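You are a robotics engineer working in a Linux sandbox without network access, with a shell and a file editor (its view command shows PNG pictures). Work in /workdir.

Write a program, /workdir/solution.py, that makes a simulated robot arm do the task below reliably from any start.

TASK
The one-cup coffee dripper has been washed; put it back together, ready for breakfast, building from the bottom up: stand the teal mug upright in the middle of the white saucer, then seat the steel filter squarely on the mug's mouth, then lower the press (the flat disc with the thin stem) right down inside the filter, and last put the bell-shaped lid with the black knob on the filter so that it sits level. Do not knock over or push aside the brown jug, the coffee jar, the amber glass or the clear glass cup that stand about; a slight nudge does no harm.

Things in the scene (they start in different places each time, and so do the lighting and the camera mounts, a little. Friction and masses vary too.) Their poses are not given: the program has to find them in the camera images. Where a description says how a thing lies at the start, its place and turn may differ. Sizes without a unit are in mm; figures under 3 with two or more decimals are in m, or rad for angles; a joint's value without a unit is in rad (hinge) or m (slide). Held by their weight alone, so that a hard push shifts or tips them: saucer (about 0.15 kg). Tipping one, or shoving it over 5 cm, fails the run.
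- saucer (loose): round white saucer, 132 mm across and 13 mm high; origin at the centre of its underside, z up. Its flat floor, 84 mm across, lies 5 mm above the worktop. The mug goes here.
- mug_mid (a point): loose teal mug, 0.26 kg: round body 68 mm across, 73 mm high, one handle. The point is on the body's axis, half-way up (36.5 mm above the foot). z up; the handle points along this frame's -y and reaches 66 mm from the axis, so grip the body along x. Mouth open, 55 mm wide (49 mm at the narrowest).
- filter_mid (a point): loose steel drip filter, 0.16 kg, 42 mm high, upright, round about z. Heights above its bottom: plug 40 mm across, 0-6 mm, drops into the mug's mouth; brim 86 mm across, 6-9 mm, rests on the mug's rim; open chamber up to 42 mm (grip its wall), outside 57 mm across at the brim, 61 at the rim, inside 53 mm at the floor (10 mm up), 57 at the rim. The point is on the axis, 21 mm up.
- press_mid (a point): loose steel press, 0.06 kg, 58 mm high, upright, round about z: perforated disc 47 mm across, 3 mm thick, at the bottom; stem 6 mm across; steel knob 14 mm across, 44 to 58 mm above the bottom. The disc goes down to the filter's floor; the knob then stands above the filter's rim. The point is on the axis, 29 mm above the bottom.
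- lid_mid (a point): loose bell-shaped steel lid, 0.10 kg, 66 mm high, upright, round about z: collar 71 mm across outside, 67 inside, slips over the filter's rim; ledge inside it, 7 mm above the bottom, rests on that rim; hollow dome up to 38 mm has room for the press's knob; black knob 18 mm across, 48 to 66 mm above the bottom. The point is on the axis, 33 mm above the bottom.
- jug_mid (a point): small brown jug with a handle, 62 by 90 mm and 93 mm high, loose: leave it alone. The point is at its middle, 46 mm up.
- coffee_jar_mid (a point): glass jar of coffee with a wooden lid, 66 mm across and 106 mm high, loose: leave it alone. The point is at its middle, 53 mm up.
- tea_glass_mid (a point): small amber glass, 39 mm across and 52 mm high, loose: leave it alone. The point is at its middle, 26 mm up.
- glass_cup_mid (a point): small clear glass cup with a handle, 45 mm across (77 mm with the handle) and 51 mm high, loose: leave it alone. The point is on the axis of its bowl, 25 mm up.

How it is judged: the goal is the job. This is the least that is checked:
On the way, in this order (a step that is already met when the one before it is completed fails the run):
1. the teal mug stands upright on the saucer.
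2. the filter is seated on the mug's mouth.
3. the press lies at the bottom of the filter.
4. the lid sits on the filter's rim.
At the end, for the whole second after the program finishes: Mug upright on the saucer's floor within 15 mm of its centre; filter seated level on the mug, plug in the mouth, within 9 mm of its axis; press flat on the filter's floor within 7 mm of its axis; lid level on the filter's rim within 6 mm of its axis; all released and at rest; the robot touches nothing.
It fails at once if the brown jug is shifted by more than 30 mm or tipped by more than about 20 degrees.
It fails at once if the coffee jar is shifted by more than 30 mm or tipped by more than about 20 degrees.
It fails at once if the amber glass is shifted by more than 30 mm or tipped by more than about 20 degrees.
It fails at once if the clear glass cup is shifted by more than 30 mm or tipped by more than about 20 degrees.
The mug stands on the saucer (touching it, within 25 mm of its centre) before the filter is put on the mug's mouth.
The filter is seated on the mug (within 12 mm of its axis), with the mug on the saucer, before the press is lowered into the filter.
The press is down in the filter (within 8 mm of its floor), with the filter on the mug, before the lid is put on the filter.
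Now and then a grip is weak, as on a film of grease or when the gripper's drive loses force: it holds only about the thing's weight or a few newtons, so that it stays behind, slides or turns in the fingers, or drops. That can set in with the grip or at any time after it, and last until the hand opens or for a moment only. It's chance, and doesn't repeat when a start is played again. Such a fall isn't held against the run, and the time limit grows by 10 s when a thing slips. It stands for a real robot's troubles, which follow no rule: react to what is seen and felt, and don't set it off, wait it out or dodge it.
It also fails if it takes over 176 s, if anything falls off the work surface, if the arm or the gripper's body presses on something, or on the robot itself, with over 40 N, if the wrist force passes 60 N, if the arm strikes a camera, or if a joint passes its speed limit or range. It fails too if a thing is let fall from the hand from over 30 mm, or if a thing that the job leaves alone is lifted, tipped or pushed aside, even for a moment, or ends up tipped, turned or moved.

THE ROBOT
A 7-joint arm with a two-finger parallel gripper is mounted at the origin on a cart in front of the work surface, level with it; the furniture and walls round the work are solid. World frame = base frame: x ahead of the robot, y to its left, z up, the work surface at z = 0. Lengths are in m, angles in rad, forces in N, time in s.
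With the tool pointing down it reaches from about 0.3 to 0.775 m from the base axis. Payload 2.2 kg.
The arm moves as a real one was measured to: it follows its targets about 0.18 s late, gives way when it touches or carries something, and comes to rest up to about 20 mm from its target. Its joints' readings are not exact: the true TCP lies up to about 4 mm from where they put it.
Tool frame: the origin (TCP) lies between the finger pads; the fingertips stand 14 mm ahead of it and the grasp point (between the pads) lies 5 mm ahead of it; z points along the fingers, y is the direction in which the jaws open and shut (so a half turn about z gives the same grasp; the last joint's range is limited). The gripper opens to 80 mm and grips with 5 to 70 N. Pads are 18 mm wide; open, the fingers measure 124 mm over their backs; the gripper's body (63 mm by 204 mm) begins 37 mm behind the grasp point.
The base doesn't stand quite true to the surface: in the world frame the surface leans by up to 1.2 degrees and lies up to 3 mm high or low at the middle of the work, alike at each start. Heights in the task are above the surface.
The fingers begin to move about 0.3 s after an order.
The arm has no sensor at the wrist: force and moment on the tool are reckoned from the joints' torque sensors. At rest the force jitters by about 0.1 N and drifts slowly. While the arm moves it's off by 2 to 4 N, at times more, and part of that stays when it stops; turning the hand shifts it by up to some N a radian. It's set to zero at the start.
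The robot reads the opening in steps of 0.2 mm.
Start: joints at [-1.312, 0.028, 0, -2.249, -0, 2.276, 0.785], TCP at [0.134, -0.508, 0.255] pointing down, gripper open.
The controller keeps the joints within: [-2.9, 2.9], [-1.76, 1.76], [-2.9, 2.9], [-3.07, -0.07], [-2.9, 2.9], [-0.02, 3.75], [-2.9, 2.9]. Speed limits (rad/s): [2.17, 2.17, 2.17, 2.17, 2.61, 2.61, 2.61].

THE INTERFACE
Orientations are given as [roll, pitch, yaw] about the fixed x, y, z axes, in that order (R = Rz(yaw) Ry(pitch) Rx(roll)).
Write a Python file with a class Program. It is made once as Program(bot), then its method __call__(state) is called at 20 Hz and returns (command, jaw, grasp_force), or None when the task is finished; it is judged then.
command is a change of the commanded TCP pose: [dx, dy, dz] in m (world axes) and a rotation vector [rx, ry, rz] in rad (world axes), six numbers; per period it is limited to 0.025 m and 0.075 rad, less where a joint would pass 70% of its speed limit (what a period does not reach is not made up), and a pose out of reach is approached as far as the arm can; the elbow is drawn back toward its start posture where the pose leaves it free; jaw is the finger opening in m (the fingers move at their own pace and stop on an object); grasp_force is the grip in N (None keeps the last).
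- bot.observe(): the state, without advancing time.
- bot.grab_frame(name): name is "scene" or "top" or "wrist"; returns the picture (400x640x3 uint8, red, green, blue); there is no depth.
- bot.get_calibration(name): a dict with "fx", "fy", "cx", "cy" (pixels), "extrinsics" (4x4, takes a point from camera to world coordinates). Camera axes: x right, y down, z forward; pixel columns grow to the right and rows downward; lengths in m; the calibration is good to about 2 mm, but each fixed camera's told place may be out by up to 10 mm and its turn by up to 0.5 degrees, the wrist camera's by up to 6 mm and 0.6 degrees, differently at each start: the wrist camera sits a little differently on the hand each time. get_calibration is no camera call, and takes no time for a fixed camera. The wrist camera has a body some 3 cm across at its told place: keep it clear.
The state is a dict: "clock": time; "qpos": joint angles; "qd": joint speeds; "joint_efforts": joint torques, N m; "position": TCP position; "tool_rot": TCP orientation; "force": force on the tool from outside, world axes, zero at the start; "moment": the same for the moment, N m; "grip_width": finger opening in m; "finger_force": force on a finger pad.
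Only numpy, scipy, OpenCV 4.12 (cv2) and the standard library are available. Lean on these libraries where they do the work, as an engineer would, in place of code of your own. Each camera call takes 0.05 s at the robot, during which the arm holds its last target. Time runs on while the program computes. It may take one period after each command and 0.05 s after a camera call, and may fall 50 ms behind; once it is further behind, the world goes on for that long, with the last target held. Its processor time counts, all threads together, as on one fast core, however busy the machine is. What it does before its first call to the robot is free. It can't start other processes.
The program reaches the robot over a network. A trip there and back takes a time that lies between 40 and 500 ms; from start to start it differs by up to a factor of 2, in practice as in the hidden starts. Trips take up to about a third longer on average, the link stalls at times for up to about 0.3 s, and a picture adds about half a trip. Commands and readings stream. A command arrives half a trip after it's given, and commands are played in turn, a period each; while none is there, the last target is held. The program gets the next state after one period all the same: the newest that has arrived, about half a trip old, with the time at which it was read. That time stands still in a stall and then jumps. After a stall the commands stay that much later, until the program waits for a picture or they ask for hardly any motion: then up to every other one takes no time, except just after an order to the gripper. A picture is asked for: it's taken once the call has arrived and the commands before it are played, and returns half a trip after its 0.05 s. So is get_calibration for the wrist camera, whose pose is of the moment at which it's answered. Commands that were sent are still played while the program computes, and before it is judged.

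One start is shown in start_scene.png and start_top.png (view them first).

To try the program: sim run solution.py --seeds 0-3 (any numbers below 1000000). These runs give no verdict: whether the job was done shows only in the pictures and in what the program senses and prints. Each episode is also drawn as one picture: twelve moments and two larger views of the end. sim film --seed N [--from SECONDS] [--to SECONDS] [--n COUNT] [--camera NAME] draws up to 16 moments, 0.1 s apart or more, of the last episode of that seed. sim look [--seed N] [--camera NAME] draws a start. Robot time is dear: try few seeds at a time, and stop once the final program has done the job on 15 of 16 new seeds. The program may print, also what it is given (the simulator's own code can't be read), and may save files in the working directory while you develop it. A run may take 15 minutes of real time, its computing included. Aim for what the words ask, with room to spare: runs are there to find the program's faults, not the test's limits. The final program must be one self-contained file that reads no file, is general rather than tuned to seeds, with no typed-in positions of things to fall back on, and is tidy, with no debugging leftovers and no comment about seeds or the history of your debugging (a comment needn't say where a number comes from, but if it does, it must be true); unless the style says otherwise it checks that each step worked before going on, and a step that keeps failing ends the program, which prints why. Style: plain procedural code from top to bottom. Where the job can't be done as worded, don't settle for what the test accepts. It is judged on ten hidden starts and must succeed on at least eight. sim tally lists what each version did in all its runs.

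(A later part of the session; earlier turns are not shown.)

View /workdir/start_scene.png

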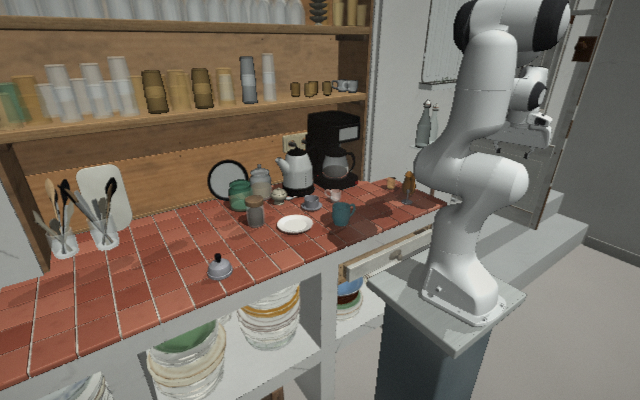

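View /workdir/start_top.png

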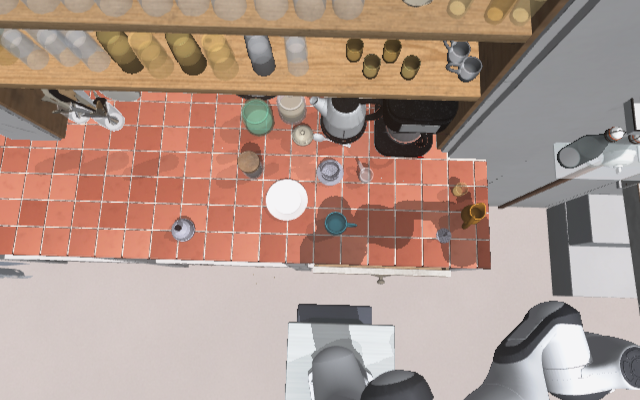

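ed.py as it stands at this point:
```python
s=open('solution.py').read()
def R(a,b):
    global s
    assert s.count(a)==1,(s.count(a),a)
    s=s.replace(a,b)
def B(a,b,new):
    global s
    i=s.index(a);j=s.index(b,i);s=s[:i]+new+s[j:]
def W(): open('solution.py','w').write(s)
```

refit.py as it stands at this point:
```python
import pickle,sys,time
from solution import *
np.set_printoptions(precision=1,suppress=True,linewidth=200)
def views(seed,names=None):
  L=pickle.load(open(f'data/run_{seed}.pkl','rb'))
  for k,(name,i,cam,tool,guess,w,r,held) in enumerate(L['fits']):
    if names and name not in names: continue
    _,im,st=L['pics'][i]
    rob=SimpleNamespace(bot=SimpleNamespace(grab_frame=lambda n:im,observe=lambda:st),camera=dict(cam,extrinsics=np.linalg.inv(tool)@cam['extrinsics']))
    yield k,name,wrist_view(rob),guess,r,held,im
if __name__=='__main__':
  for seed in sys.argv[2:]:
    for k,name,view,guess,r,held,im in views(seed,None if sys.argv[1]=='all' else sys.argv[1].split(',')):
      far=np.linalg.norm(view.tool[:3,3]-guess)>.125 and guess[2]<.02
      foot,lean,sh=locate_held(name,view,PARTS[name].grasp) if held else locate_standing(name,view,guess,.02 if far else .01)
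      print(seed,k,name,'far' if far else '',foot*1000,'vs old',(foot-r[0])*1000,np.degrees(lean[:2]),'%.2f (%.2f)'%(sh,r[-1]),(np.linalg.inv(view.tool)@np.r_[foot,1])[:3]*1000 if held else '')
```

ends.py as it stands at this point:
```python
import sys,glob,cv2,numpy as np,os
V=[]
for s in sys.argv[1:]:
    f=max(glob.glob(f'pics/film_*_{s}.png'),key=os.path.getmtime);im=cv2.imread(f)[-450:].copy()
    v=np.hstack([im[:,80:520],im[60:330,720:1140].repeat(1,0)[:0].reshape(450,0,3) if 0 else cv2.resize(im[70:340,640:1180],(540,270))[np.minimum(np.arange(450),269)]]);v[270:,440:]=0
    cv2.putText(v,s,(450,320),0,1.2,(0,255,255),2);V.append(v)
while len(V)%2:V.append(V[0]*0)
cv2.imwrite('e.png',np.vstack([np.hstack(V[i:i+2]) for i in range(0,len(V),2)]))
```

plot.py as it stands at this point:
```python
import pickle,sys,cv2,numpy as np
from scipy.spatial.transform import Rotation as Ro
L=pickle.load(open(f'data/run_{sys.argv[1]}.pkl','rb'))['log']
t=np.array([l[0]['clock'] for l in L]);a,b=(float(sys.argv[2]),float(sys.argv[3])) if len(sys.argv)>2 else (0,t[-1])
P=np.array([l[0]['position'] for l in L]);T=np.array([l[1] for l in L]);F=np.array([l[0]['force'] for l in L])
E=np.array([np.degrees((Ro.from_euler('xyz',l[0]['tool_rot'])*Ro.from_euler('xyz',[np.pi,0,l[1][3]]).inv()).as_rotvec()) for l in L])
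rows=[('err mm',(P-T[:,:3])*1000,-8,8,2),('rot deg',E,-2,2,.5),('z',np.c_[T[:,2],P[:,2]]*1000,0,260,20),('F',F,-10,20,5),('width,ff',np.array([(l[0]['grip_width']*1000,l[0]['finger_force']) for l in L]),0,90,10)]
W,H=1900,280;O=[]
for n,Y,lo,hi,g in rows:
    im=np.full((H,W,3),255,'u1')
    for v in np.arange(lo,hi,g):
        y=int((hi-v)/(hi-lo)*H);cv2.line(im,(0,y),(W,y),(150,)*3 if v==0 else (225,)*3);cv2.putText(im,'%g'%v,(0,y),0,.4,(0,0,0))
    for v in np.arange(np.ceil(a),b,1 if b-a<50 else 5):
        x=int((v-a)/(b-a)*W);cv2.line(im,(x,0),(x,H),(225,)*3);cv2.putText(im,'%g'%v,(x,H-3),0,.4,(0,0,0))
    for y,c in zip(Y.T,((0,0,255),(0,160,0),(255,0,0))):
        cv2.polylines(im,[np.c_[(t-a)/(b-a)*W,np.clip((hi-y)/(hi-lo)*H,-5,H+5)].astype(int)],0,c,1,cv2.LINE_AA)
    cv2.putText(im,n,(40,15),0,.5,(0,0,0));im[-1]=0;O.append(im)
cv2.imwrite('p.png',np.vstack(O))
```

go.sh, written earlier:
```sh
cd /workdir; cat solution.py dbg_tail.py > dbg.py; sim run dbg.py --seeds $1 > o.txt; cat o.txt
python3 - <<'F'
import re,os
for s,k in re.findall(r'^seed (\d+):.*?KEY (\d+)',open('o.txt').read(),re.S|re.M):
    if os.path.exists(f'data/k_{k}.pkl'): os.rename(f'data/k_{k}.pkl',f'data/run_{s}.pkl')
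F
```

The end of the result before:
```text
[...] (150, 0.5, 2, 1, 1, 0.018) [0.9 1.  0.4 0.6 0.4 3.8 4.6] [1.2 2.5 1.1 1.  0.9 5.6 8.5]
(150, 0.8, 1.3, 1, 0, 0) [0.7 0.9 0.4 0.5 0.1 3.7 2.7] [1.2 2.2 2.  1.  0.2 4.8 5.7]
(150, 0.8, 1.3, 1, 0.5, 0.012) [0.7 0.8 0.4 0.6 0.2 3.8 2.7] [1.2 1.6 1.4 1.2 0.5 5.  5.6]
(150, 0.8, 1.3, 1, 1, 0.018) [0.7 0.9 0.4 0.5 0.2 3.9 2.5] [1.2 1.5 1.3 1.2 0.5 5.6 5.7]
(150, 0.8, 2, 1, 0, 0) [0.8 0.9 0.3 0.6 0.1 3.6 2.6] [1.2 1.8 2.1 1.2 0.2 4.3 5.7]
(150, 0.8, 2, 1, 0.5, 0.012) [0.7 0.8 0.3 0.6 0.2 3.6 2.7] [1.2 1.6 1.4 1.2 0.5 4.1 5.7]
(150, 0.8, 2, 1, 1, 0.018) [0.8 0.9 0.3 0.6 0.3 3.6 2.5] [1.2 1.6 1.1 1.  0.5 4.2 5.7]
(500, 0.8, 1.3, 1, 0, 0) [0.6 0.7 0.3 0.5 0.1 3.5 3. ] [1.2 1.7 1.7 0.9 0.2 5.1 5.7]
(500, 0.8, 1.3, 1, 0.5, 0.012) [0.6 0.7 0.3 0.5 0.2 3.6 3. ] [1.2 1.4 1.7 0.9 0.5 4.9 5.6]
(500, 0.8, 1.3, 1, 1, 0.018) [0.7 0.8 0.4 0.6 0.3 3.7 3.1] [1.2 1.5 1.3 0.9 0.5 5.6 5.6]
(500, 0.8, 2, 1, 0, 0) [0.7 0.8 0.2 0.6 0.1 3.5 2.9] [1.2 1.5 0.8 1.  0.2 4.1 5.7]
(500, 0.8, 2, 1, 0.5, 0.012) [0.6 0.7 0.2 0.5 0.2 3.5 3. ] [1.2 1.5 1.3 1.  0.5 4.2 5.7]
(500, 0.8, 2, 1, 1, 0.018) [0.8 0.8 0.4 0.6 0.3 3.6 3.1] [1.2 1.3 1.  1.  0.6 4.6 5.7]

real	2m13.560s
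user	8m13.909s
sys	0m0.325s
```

```bash
cd /workdir; python3 - <<'E'
from ed import *
R("KS, FR, GP, GR, AL, DB = 200, .7, 2, 1, 1, .018\n","")
R("before + KS * np.linalg.pinv(at_tcp) @ command, -FR * FRICTION, FR * FRICTION)","before + 200 * np.linalg.pinv(at_tcp) @ command, -0.75 * FRICTION, 0.75 * FRICTION)")
R("shift = GP *","shift = 1.8 *");R("turn = GR * np.clip(","turn = np.clip(");R("-DB, DB)","-0.01, 0.01)");R("swing = AL * shift @","swing = 0.5 * shift @")
R("is made up by swinging","is partly made up by swinging")
R('''(8.7, 62, 0, -1, 0)],
}
''','''(8.7, 62, 0, -1, 0)],
}
CIRCLES["sunk press"] = CIRCLES["press"][2:]  # down in the filter, the edge of its disc does not show
STEM = [(3, height, -1, -1, 0) for height in range(7, 41, 2)]  # only the sides of these are edges
''')
R('''    for radius, height, near_step, far_step, outline in CIRCLES[name]:
        radial = heading(np.linspace(0, 2 * np.pi, 20 + int(1.3 * radius), endpoint=False))
''','''    for circle in CIRCLES[name] + (STEM if name.endswith("press") else []):
        radius, height, near_step, far_step, outline = circle
        count = 2 if circle in STEM else 20 + int(1.3 * radius)
        radial = heading(np.arctan2(eye[0], -eye[1]) + np.linspace(0, 2 * np.pi, count, endpoint=False))
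''')
R("strength.max(0) > 0.02","strength.max(0) > 0.014")
W()
E
cat > t.py <<'E'
from refit import *
for seed in(0,1,2,3,4):
    sunk=False
    for k,name,view,guess,r,held,im in views(seed,['filter','press']):
        if name=='filter' and not held and r[0][2]>.04:
            f,l,sh=locate_standing('sunk press',view,r[0]+.01*UP,.004);print(seed,k,'SUNK?',(f-r[0])*1e3,np.degrees(l),'%.2f'%sh)
        if name=='press' and (held or guess[2]<.02):
            f,l,sh=locate_held(name,view,.057) if held else locate_standing(name,view,guess,.02);print('      ',k,held,(f-r[0])*1e3,np.degrees(l),'%.2f (%.2f)'%(sh,r[-1]))
E
python3 t.py
```

```text
0 10 SUNK? [-2.2  4.4 16.2] [0.2 0.6 0. ] 0.27
       11 None [-0.1 -0.1  0.3] [-0.8 -0.9  0. ] 0.86 (0.79)
       12 None [ 0.1  0.1 -0.2] [-0.5 -0.8  0. ] 0.86 (0.80)
       13 press [ 0.1  0.  -0.1] [-0.5  0.6  0. ] 0.75 (0.68)
       14 press [-0.3 -0.4  0.9] [1.  0.1 0. ] 0.71 (0.54)
0 15 SUNK? [ 1.9 -0.4  8.7] [-0.3 -1.3  0. ] 0.84
1 10 SUNK? [-10.2  -0.2   1.8] [0.1 0.4 0. ] 0.27
       11 None [-0.   0.1  0. ] [-0.3 -0.4  0. ] 0.82 (0.82)
       12 None [-0.1 -0.  -0.1] [-0.2 -0.2  0. ] 0.87 (0.80)
       13 press [-0.2 -0.1 -0.3] [-0.5  0.3  0. ] 0.89 (0.83)
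       14 press [0. 0. 0.] [-0.5 -0.   0. ] 0.75 (0.62)
1 15 SUNK? [ 0.5 -0.8  9.3] [-0.2 -0.6  0. ] 0.90
2 10 SUNK? [ 3.   4.  15.8] [-1.3  0.3  0. ] 0.37
       11 None [-0.1 -0.  -0.2] [-0.6 -0.2  0. ] 0.94 (0.92)
       12 None [-0.   0.  -0.1] [-0.5 -0.4  0. ] 0.82 (0.81)
       13 None [ 0. -0.  0.] [-1.  -0.4  0. ] 0.85 (0.89)
       14 None [0.1 0.  0.2] [-0.7 -0.3  0. ] 0.93 (0.89)
       15 None [-0.   0.  -0.1] [-0.6 -0.5  0. ] 0.78 (0.80)
       16 press [-0.1 -0.  -0.1] [-0.6  0.2  0. ] 0.79 (0.75)
       17 press [-0.1  0.2 -0.2] [ 0.3 -0.4  0. ] 0.71 (0.63)
2 18 SUNK? [ 0.9 -0.  10. ] [-1.3 -0.5  0. ] 0.90
3 10 SUNK? [-3.7  2.1  9.5] [-2.3  1.7  0. ] 0.29
       11 None [ 0.1 -0.   0.1] [-0.3 -0.1  0. ] 0.83 (0.75)
       12 None [ 0.1  0.1 -0. ] [-0.2  0.1  0. ] 0.74 (0.67)
       13 press [0.2 0.1 0.2] [0.1 0.9 0. ] 0.52 (0.53)
       14 press [-0.   0.  -0.1] [-0.1  0.2  0. ] 0.60 (0.46)
3 15 SUNK? [ 2.8  0.7 12. ] [ 0.4 -1.   0. ] 0.66
3 17 SUNK? [ 2.2  0.3 10.8] [ 0.7 -1.   0. ] 0.61
4 10 SUNK? [-1.5 -4.3 12. ] [0.5 0.3 0. ] 0.23
       11 None [0.5 0.3 1.7] [-0.5 -0.1  0. ] 0.90 (0.91)
       12 None [0.7 0.4 1.4] [-0.4  0.   0. ] 0.93 (0.85)
       13 press [1.  0.6 1.5] [-0.3 -0.5  0. ] 0.90 (0.87)
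       14 press [-0.3  0.1 -0.2] [0.7 0.1 0. ] 0.76 (0.41)
4 15 SUNK? [ 2.7  0.3 11. ] [-0.6 -0.8  0. ] 0.96
```

```bash
cd /workdir; python3 - <<'E'
from ed import *
B("# How each part","# Everything on the counter",'''# How each part is handled. grasp: height of the TCP above the foot; width: of the part there;
# opening: of the jaws around it; seat: height of its foot above the foot of the thing it goes on;
# hover, entry: heights above that seat to which it is carried and by which it must be lined up;
# play: how far off the axis it may end.
PARTS = {
    "mug": SimpleNamespace(on="saucer", grasp=0.056, width=0.066, opening=0.080, force=45,
                           seat=0.005, hover=0.038, entry=0.014, play=0.009),
    "filter": SimpleNamespace(on="mug", grasp=0.034, width=0.060, opening=0.080, force=35,
                              seat=0.067, hover=0.036, entry=0.013, play=0.007),
    "press": SimpleNamespace(on="filter", grasp=0.057, width=0.014, opening=0.040, force=30,
                             seat=0.010, hover=0.061, entry=0.039, play=0.006),
    "lid": SimpleNamespace(on="filter", grasp=0.063, width=0.018, opening=0.044, force=35,
                           seat=0.036, hover=0.055, entry=0.013, play=0.005),
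}

''')
R("ATTEMPTS = 4\n","ATTEMPTS = 5\nCLOSE_LOOK = 0.042  # height of the TCP above a thing's top for a close picture\n")
R('''    hover = part.entry + 0.020 + (THINGS["press"].height - 0.037 if name == "lid" else 0)
''','')
R("seat + hover * UP","seat + part.hover * UP")
R("(height + 0.042) * UP","(height + CLOSE_LOOK) * UP")
R("foot[2] + height + 0.045)","foot[2] + height + CLOSE_LOOK)")
R("robot.target[2] + THINGS[name].height - PARTS[name].grasp + 0.052, 0.08)","robot.feet[name][2] + THINGS[name].height + CLOSE_LOOK, 0.08)")
R('''    in_filter = name == "press" and foot[2] > 0.04  # there the disc's edge is hidden
    if share < (0.28 if in_filter else 0.45):''','''    if share < 0.45:''')
R('''    offsets = box_of_offsets(reach, reach, 0.006, 0, 0,''','''    if name == "press" and guess[2] > 0.04:
        name = "sunk press"
    offsets = box_of_offsets(reach, reach, 0.006, 0, 0,''')
R('''    yield from rise(robot, robot.target[2] + 0.028, 0.06)
    yield from check_hold(robot)
''','''    check_grip_force(robot)
    yield from rise(robot, robot.state["position"][2] + 0.022, 0.06)
    yield from check_hold(robot)
    check_grip_force(robot)
''')
R('''def check_hold(robot):''','''def check_grip_force(robot):
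    if robot.state["finger_force"] < 0.5 * robot.force:
        raise StepFailed(f"the fingers press with only {robot.state['finger_force']:.0f} N")


def check_hold(robot):''')
B("def add_part","def assemble",'''def measure_support(robot, name):
    """Measure afresh the thing that the part goes on, which a failed attempt may have nudged."""
    support = PARTS[name].on
    height = PARTS["press"].seat + THINGS["press"].height if name == "lid" else THINGS[support].height
    view = yield from look_over(robot, robot.feet[support], height, robot.stack_yaw)
    if support in PARTS:
        check_seated(robot, "press" if name == "lid" else support, view)
    else:
        measure(robot, support, view, 0.020)


def add_part(robot, name):
    """Put one part on the stack, trying again when that fails."""
    for attempt in range(1, ATTEMPTS + 1):
        carried = False
        try:
            yield from pick(robot, name)
            carried = True
            yield from place(robot, name)
            yield from rest(robot)
            check_seated(robot, name, wrist_view(robot))
            return
        except StepFailed as failure:
            print(f"Attempt {attempt} with the {name}: {failure}.")
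        near_stack = carried and from_stack(robot, robot.target) < 0.15
        yield from free_hand(robot, name)
        if (yield from find_again(robot, name)):
            return
        if near_stack and from_stack(robot, robot.feet[name]) > 0.06:
            yield from measure_support(robot, name)
    raise StepFailed(f"the {name} could not be put in place in {ATTEMPTS} attempts")


''')
R("    if np.hypot(*(robot.feet[name] - seat)[:2]) < 0.06:","    if from_stack(robot, robot.feet[name]) < 0.06:")
R('''def pose_for(''','''def from_stack(robot, point):
    return np.hypot(*(point[:2] - robot.feet["saucer"][:2]))


def pose_for(''')
W()
E
bash go.sh 5-10 | grep -v "fit .* d \[" 
```

```text
seed 5: ran (82.96 s, 2.78 s of it while the program computed)
  peaks (forces smoothed over 0.04 s; joint_speed as a share of its limit): {'wrist_N': 5.37, 'joint_speed': 0.32}
  printed:
    KEY 1698757789
    6.2    cal [-3.6 -2.1  1.3]
    16.0    fit mug [ 445.1 -103.     7.2] hang [ 0.9 -0.  55.6] lean [-0.1  0.4] 0.97
    19.5    fit mug [532.8 196.9  25.4] hang [ 0.5  0.2 55.8] lean [0.4 0.8] 0.94
    22.4    letgo mug [ 0.6  0.2 -0.9] err [-0.6 -0.2  5.2]
    24.9 The mug is in place.
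    33.2    fit filter [543.3 357.2  11.1] hang [-1.7  0.  34.2] lean [-0.3 -1. ] 0.90
    35.9    fit filter [537.6 200.6  94.1] hang [-1.6 -0.1 34.3] lean [-0.9 -0.7] 0.82
    38.6    letgo filter [0.6 0.3 0.3] err [-0.6 -0.3  0.5]
    41.1 The filter is in place.
    51.5    fit press [ 471.2 -282.1   10.6] hang [ 0.6  0.2 56.6] lean [ 0.1 -0.5] 0.90
    51.5    yaw 0.06 gap 11.0
    55.9    fit press [539.6 196.9 135. ] hang [ 1.1  0.2 55.7] lean [0.1 0. ] 0.74
    60.3    letgo press [0.6 0.7 0.2] err [-0.6 -0.7 -2.3]
    63.0 The press is in place.
    72.2    fit lid [599.5  75.   16.8] hang [-1.2 -0.1 60.5] lean [0.  0.3] 0.84
    75.1    fit lid [538.7 199.1 155.8] hang [-1.1 -0.3 60.3] lean [-0.1  0.6] 0.82
    78.7    letgo lid [ 1.  -0.1  1.7] err [-1.   0.1 -4.4]
    81.5 The lid is in place.
seed 6: ran (89.87 s, 2.99 s of it while the program computed)
  peaks (forces smoothed over 0.04 s; joint_speed as a share of its limit): {'wrist_N': 5.01, 'joint_speed': 0.5}
  printed:
    KEY 3249183976
    0.0    yaw 0.63 gap 8.3
    6.9    cal [-0.3 -2.2  8.5]
    7.2    yaw 0.63 gap 8.3
    18.5    fit mug [518.2 -11.8   4.4] hang [ 2.3  0.7 56.9] lean [-0.  -0.5] 0.79
    22.2    fit mug [550.5 312.9  25.2] hang [ 2.1  0.7 57.1] lean [ 0.8 -0.2] 0.81
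    25.2    letgo mug [ 0.4  0.2 -2.9] err [-0.4 -0.2  9.7]
    28.0 The mug is in place.
    36.3    fit filter [419.2 354.9  13.3] hang [-0.2  0.2 33.4] lean [-0.4 -0.5] 0.93
    38.6    fit filter [552.  321.5  94.9] hang [-0.1  0.2 33.7] lean [ 0.3 -0.7] 0.80
    41.5    letgo filter [ 0.3 -0.5  1.3] err [-0.3  0.5  3.6]
    44.1 The filter is in place.
    54.6    fit press [ 431.1 -247.9    9.7] hang [ 1.3  0.2 57.5] lean [-0.1  0.2] 0.85
    54.6    yaw 1.12 gap 11.0
    58.9    fit press [556.9 311.3 132.2] hang [ 1.2  0.3 57.9] lean [0.  0.3] 0.74
    63.1    letgo press [ 0.6  0.3 -0. ] err [-0.6 -0.3  1.2]
    65.6 The press is in place.
    77.0    fit lid [ 425.9 -382.8   11.2] hang [ 1.7 -0.1 62. ] lean [-1.3  0.9] 0.86
    81.9    fit lid [557.8 310.4 150.9] hang [ 1.5 -0.1 62.6] lean [-1.5  1.5] 0.87
    85.8    letgo lid [1.1 0.4 1.6] err [-1.1 -0.4 -0.8]
    88.4 The lid is in place.
seed 7: ran (85.58 s, 3.15 s of it while the program computed)
  peaks (forces smoothed over 0.04 s; joint_speed as a share of its limit): {'wrist_N': 4.62, 'joint_speed': 0.34}
  printed:
    KEY 1114917463
    6.6    cal [-0.1  1.5  5.7]
    16.3    fit mug [500.5 452.3  10.3] hang [-0.3  0.7 50.6] lean [-0.3 -0.9] 0.81
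    18.2    fit mug [481.8 301.4  32. ] hang [-0.9  0.4 50.1] lean [-1.1  0.1] 0.82
    20.9    letgo mug [-1.2 -0.1 -0.8] err [1.2 0.1 4.7]
    23.4 The mug is in place.
    34.4    fit filter [ 507.2 -421.6    7.9] hang [ 1.2  0.2 34. ] lean [-0.9  0.3] 0.94
    39.3    fit filter [479.3 295.7  95.1] hang [ 1.1  0.2 34.1] lean [-1.4  1. ] 0.76
    42.1    letgo filter [0.3 0.2 1.1] err [-0.3 -0.2  1.1]
    45.0 The filter is in place.
    53.4    fit press [510.3  81.5  15.1] hang [ 1.   0.7 57.4] lean [-0.1 -0.4] 0.84
    53.4    yaw 0.76 gap 11.0
    56.5    fit press [482.1 300.  134.9] hang [ 0.8  0.8 58.1] lean [ 1.6 -0.2] 0.77
    60.2    letgo press [ 0.7  0.3 -0.3] err [-0.7 -0.3 -0.5]
    62.7 The press is in place.
    73.3    fit lid [ 566.  -295.5   13.9] hang [ 1.3 -0.1 62.8] lean [-1.   0.8] 0.87
    77.8    fit lid [482.5 296.5 154.5] hang [ 1.3 -0.1 63.1] lean [-0.9  1.2] 0.82
    81.6    letgo lid [1.2 0.6 1.6] err [-1.2 -0.6 -2.8]
    84.1 The lid is in place.
seed 8: ran (86.03 s, 2.73 s of it while the program computed)
  peaks (forces smoothed over 0.04 s; joint_speed as a share of its limit): {'wrist_N': 4.97, 'joint_speed': 0.52}
  printed:
    KEY 1887312568
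    6.7    cal [1.3 1.4 5.8]
    16.9    fit mug [424.  -57.4   5.8] hang [ 2.9  0.8 55.7] lean [-0.3  0.2] 0.79
    19.9    fit mug [ 557.8 -214.3   22.7] hang [ 2.5  0.8 55.8] lean [-0.9  0.8] 0.88
    22.2    letgo mug [-0.5  0.4 -1.7] err [ 0.5 -0.4  7.3]
    25.1 The mug is in place.
    34.2    fit filter [ 425.9 -415.2    6. ] hang [ 0.8  0.3 33. ] lean [-0.5  0.1] 0.95
    37.0    fit filter [ 554.5 -217.1   92.7] hang [ 0.8  0.3 33. ] lean [ 0.2 -0.2] 0.77
    39.7    letgo filter [ 1.2 -0.9  0.9] err [-1.2  0.9  1.2]
    42.4 The filter is in place.
    51.3    fit press [479.2  99.1  12.9] hang [ 0.5  0.6 56.1] lean [-0.1 -0.4] 0.84
    51.3    yaw 0.78 gap 11.0
    54.7    fit press [ 559.  -216.7  129.7] hang [ 0.3  0.7 56.7] lean [-0.4 -0.3] 0.72
    59.1    letgo press [ 0.5 -0.8 -0.4] err [-0.5  0.8 -4. ]
    62.0 The press is in place.
    72.9    fit lid [442.5 348.2  18.1] hang [ 0.1  0.4 60.4] lean [-0.7 -0.3] 0.88
    77.4    fit lid [ 558.9 -215.6  150.6] hang [ 0.   0.5 60.8] lean [-0.8 -0.1] 0.86
    81.6    letgo lid [ 0.6 -0.5  1.5] err [-0.6  0.5 -4.8]
    84.5 The lid is in place.
seed 9: ran (83.38 s, 2.71 s of it while the program computed)
  peaks (forces smoothed over 0.04 s; joint_speed as a share of its limit): {'wrist_N': 4.36, 'joint_speed': 0.57}
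  printed:
    KEY 2283113333
    6.3    cal [ 0.  -2.9  5.9]
    15.5    fit mug [390. 305.   8.] hang [ 1.9  0.5 53.8] lean [-0.  -0.2] 0.85
    18.1    fit mug [582.6 308.4  27.4] hang [ 1.6  0.6 53.5] lean [-1.  -0.6] 0.86
    20.4    letgo mug [-0.5  0.1 -0.7] err [ 0.5 -0.1  8.4]
    22.8 The mug is in place.
    32.0    fit filter [623.8  57.1   9. ] hang [-2.5 -0.5 35. ] lean [-0.4 -0.1] 0.96
    35.4    fit filter [583.  303.4  94.5] hang [-2.6 -0.6 35.1] lean [-0.  -0.1] 0.84
    38.5    letgo filter [1.7 0.3 0.9] err [-1.7 -0.3  1.8]
    41.0 The filter is in place.
    41.0    yaw 2.83 gap 9.7
    45.3    yaw 2.78 gap 11.0
    51.3    fit press [ 501.6 -359.     8.9] hang [-0.6 -0.2 58.5] lean [-0.2  0.1] 0.90
    51.3    yaw 2.08 gap 11.0
    55.3    WEAK 12.592387050390244 0.013392999999999999
    56.1    fit press [586.7 303.2 128.9] hang [-1.3  0.  62.4] lean [-0.5  0.2] 0.79
    60.4    letgo press [ 0.8 -0.   0.2] err [-0.8  0.  -2.3]
    63.0 The press is in place.
    71.9    fit lid [462.9 -14.   13. ] hang [ 1.2  0.3 63.6] lean [-0.2 -0.4] 0.90
    75.4    fit lid [588.8 305.6 150.2] hang [ 1.1  0.3 63.6] lean [ 0.6 -0.6] 0.89
    79.5    letgo lid [0.7 0.3 1.1] err [-0.7 -0.3  2.7]
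    81.9 The lid is in place.
seed 10: ran (90.26 s, 2.58 s of it while the program computed)
  peaks (forces smoothed over 0.04 s; joint_speed as a share of its limit): {'wrist_N': 4.66, 'joint_speed': 0.33}
  printed:
    KEY 1316688773
    4.0    cal [3.9 3.3 1.6]
    16.3    fit mug [434.5 489.8   7.8] hang [-1.  -0.1 53.4] lean [ 0.6 -0.9] 0.81
    21.5    fit mug [ 406.6 -275.1   23.1] hang [-1.7 -0.4 53.2] lean [1.6 1. ] 0.85
    24.8    letgo mug [ 0.8 -0.4 -1.5] err [-0.8  0.4  5. ]
    27.8 The mug is in place.
    38.8    fit filter [457.4 199.7  13.4] hang [-0.8 -0.1 34.5] lean [ 0.1 -0.6] 0.92
    42.6    fit filter [ 411.3 -280.    94.2] hang [-0.7 -0.3 34.6] lean [0.7 0.1] 0.81
    45.6    letgo filter [ 0.4 -0.4  1.1] err [-0.4  0.4 -2.1]
    48.3 The filter is in place.
    58.4    fit press [533.8 152.3  17.2] hang [-1.3 -0.1 57.1] lean [ 0.  -0.7] 0.74
    58.4    yaw -0.11 gap 11.0
    62.1    fit press [ 411.7 -283.9  132.9] hang [-1.7 -0.2 58.2] lean [ 0.1 -1. ] 0.72
    66.2    letgo press [ 0.7 -0.6 -0.5] err [-0.7  0.6 -4.2]
    68.8 The press is in place.
    78.5    fit lid [530.1  54.6  19.7] hang [-0.8 -0.2 62.3] lean [ 0.3 -0.1] 0.88
    82.0    fit lid [ 408.2 -283.6  154.5] hang [-1.1 -0.2 63.2] lean [0.5 0.6] 0.78
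    86.0    letgo lid [ 0.9 -0.6  0.3] err [-0.9  0.6 -6.6]
    88.7 The lid is in place.
seed 5 drawn, picture: /workdir/pics/film_42_5.png
seed 6 drawn, picture: /workdir/pics/film_42_6.png
seed 7 drawn, picture: /workdir/pics/film_42_7.png
seed 8 drawn, picture: /workdir/pics/film_42_8.png
seed 9 drawn, picture: /workdir/pics/film_42_9.png
seed 10 drawn, picture: /workdir/pics/film_42_10.png
6 run
```

```bash
cd /workdir; grep -B1 -E "^seed .*ran|is in place" o.txt | grep -E "fit|seed"; grep "fit mug" o.txt | grep " d \[" ; python3 ends.py 5 6 7 8 9 10; python3 plot.py 7 3 47
```

View /workdir/e.png

View /workdir/p.png

```text
seed 5: ran (82.96 s, 2.78 s of it while the program computed)
    24.9    fit mug [536.2 200.6   0.6] d [ 0.1 -0.1 -0.6] lean [0.  1.1] 0.89
    41.1    fit filter [536.7 199.9  67.7] d [ 0.6 -0.7  0.1] lean [-0.5  0.1] 0.89
    63.0    fit sunk press [537.7 199.2  77.4] d [0.6 0.2 0.1] lean [-0.5 -0.1] 0.94
    81.5    fit lid [538.4 197.6 104.1] d [ 1.2 -1.5  0.7] lean [-0.9  0.4] 0.88
seed 6: ran (89.87 s, 2.99 s of it while the program computed)
    28.0    fit mug [552.8 317.5   1.1] d [-0.5 -1.8 -1.6] lean [-1.4  0.5] 0.94
    44.1    fit filter [553.8 315.7  68.8] d [ 1.  -1.8  0.7] lean [ 0.1 -1. ] 0.81
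    65.6    fit sunk press [555.4 315.1  77.9] d [ 1.6  0.5 -0.5] lean [ 0.2 -0.8] 0.94
    88.4    fit lid [556.4 314.4 104.9] d [ 2.7 -0.2  0.5] lean [-0.6 -0.7] 0.82
seed 7: ran (85.58 s, 3.15 s of it while the program computed)
    23.4    fit mug [478.  300.7   0.8] d [-1.4 -1.9 -1.1] lean [-0.8  0.3] 0.89
    45.0    fit filter [479.7 300.   68.1] d [ 1.7 -0.7  0.3] lean [-0. -1.] 0.71
    62.7    fit sunk press [481.3 299.   76.9] d [ 1.2 -0.  -0.9] lean [-0.1 -1.3] 0.91
    84.1    fit lid [483.3 298.4 104.3] d [ 3.1 -0.6  0.5] lean [-0.7 -0.8] 0.83
seed 8: ran (86.03 s, 2.73 s of it while the program computed)
    25.1    fit mug [ 555.2 -216.3   -2.2] d [-2.2 -1.3 -1.6] lean [-0.9  1.1] 0.91
    42.4    fit filter [ 556.3 -218.6   65.1] d [ 1.1 -2.4  0.3] lean [-0.4 -0.6] 0.84
    62.0    fit sunk press [ 556.5 -221.4   73.8] d [ 0.5 -1.8 -1.1] lean [ 0.  -0.6] 0.94
    84.5    fit lid [ 556.  -221.9  101.5] d [-0.  -2.3  0.6] lean [-0.9 -0. ] 0.81
seed 9: ran (83.38 s, 2.71 s of it while the program computed)
    22.8    fit mug [580.9 306.4   1.3] d [-0.3 -2.2 -1.2] lean [-1.8 -0.5] 0.94
    41.0    fit filter [583.1 306.4  68.9] d [2.2 0.  0.6] lean [ 0.4 -0.5] 0.88
    63.0    fit sunk press [585.2 306.4  77.7] d [ 1.6  0.9 -1.1] lean [ 0.6 -0.4] 0.94
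    81.9    fit lid [585.  305.4 105.6] d [ 1.3 -0.1  0.8] lean [-0.3 -0.8] 0.86
seed 10: ran (90.26 s, 2.58 s of it while the program computed)
    27.8    fit mug [ 410.  -285.    -3.4] d [-1.  -1.1 -1.9] lean [0.6 1.1] 0.93
    48.3    fit filter [ 409.5 -286.6   63.9] d [-0.5 -1.6  0.3] lean [-0.  -0.5] 0.82
    68.8    fit sunk press [ 409.2 -288.3   72.5] d [ 0.3 -1.2 -1.3] lean [-0.2 -0.6] 0.93
    88.7    fit lid [ 409.2 -288.8  100.1] d [ 0.3 -1.7  0.3] lean [-0.2  0.4] 0.87
    9.1    fit mug [ 443.2 -104.9   -6.2] d [-0.8 -1.6 -2.4] lean [0.2 1. ] 0.95
    10.5    fit mug [ 443.1 -103.4   -6.7] d [-0.2  1.5 -0.5] lean [0.6 1.1] 0.90
    24.9    fit mug [536.2 200.6   0.6] d [ 0.1 -0.1 -0.6] lean [0.  1.1] 0.89
    9.9    fit mug [515.4 -14.2  -6.1] d [-9.8 -1.5 -3.9] lean [-1.6  0.9] 0.96
    11.5    fit mug [515.5 -13.3  -6.3] d [ 0.   0.9 -0.2] lean [-1.5  0.8] 0.96
    28.0    fit mug [552.8 317.5   1.1] d [-0.5 -1.8 -1.6] lean [-1.4  0.5] 0.94
    9.1    fit mug [498.8 450.7  -2.2] d [1.4 0.1 1. ] lean [-0.6  0.1] 0.98
    10.4    fit mug [498.1 451.   -2.6] d [-0.8  0.3 -0.5] lean [-0.7  0.4] 0.93
    23.4    fit mug [478.  300.7   0.8] d [-1.4 -1.9 -1.1] lean [-0.8  0.3] 0.89
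    9.9    fit mug [422.2 -60.6  -6. ] d [-1.2  0.3 -0.4] lean [-1.1  0.2] 0.97
    11.7    fit mug [421.1 -59.8  -6.5] d [-1.1  0.9 -0.5] lean [-1.1  1.1] 0.92
    25.1    fit mug [ 555.2 -216.3   -2.2] d [-2.2 -1.3 -1.6] lean [-0.9  1.1] 0.91
    8.9    fit mug [390.  302.4  -4.2] d [-3.2  1.8 -1.6] lean [-0.6 -0.7] 0.95
    10.2    fit mug [389.1 301.9  -4.6] d [-0.9 -0.5 -0.4] lean [-1.1 -0.5] 0.95
    22.8    fit mug [580.9 306.4   1.3] d [-0.3 -2.2 -1.2] lean [-1.8 -0.5] 0.94
    9.3    fit mug [434.7 487.3  -2.5] d [1.7 3.1 4. ] lean [0.4 0.1] 0.97
    10.9    fit mug [434.1 487.8  -2.9] d [-0.6  0.5 -0.4] lean [ 0.8 -0.3] 0.95
    27.8    fit mug [ 410.  -285.    -3.4] d [-1.  -1.1 -1.9] lean [0.6 1.1] 0.93
```

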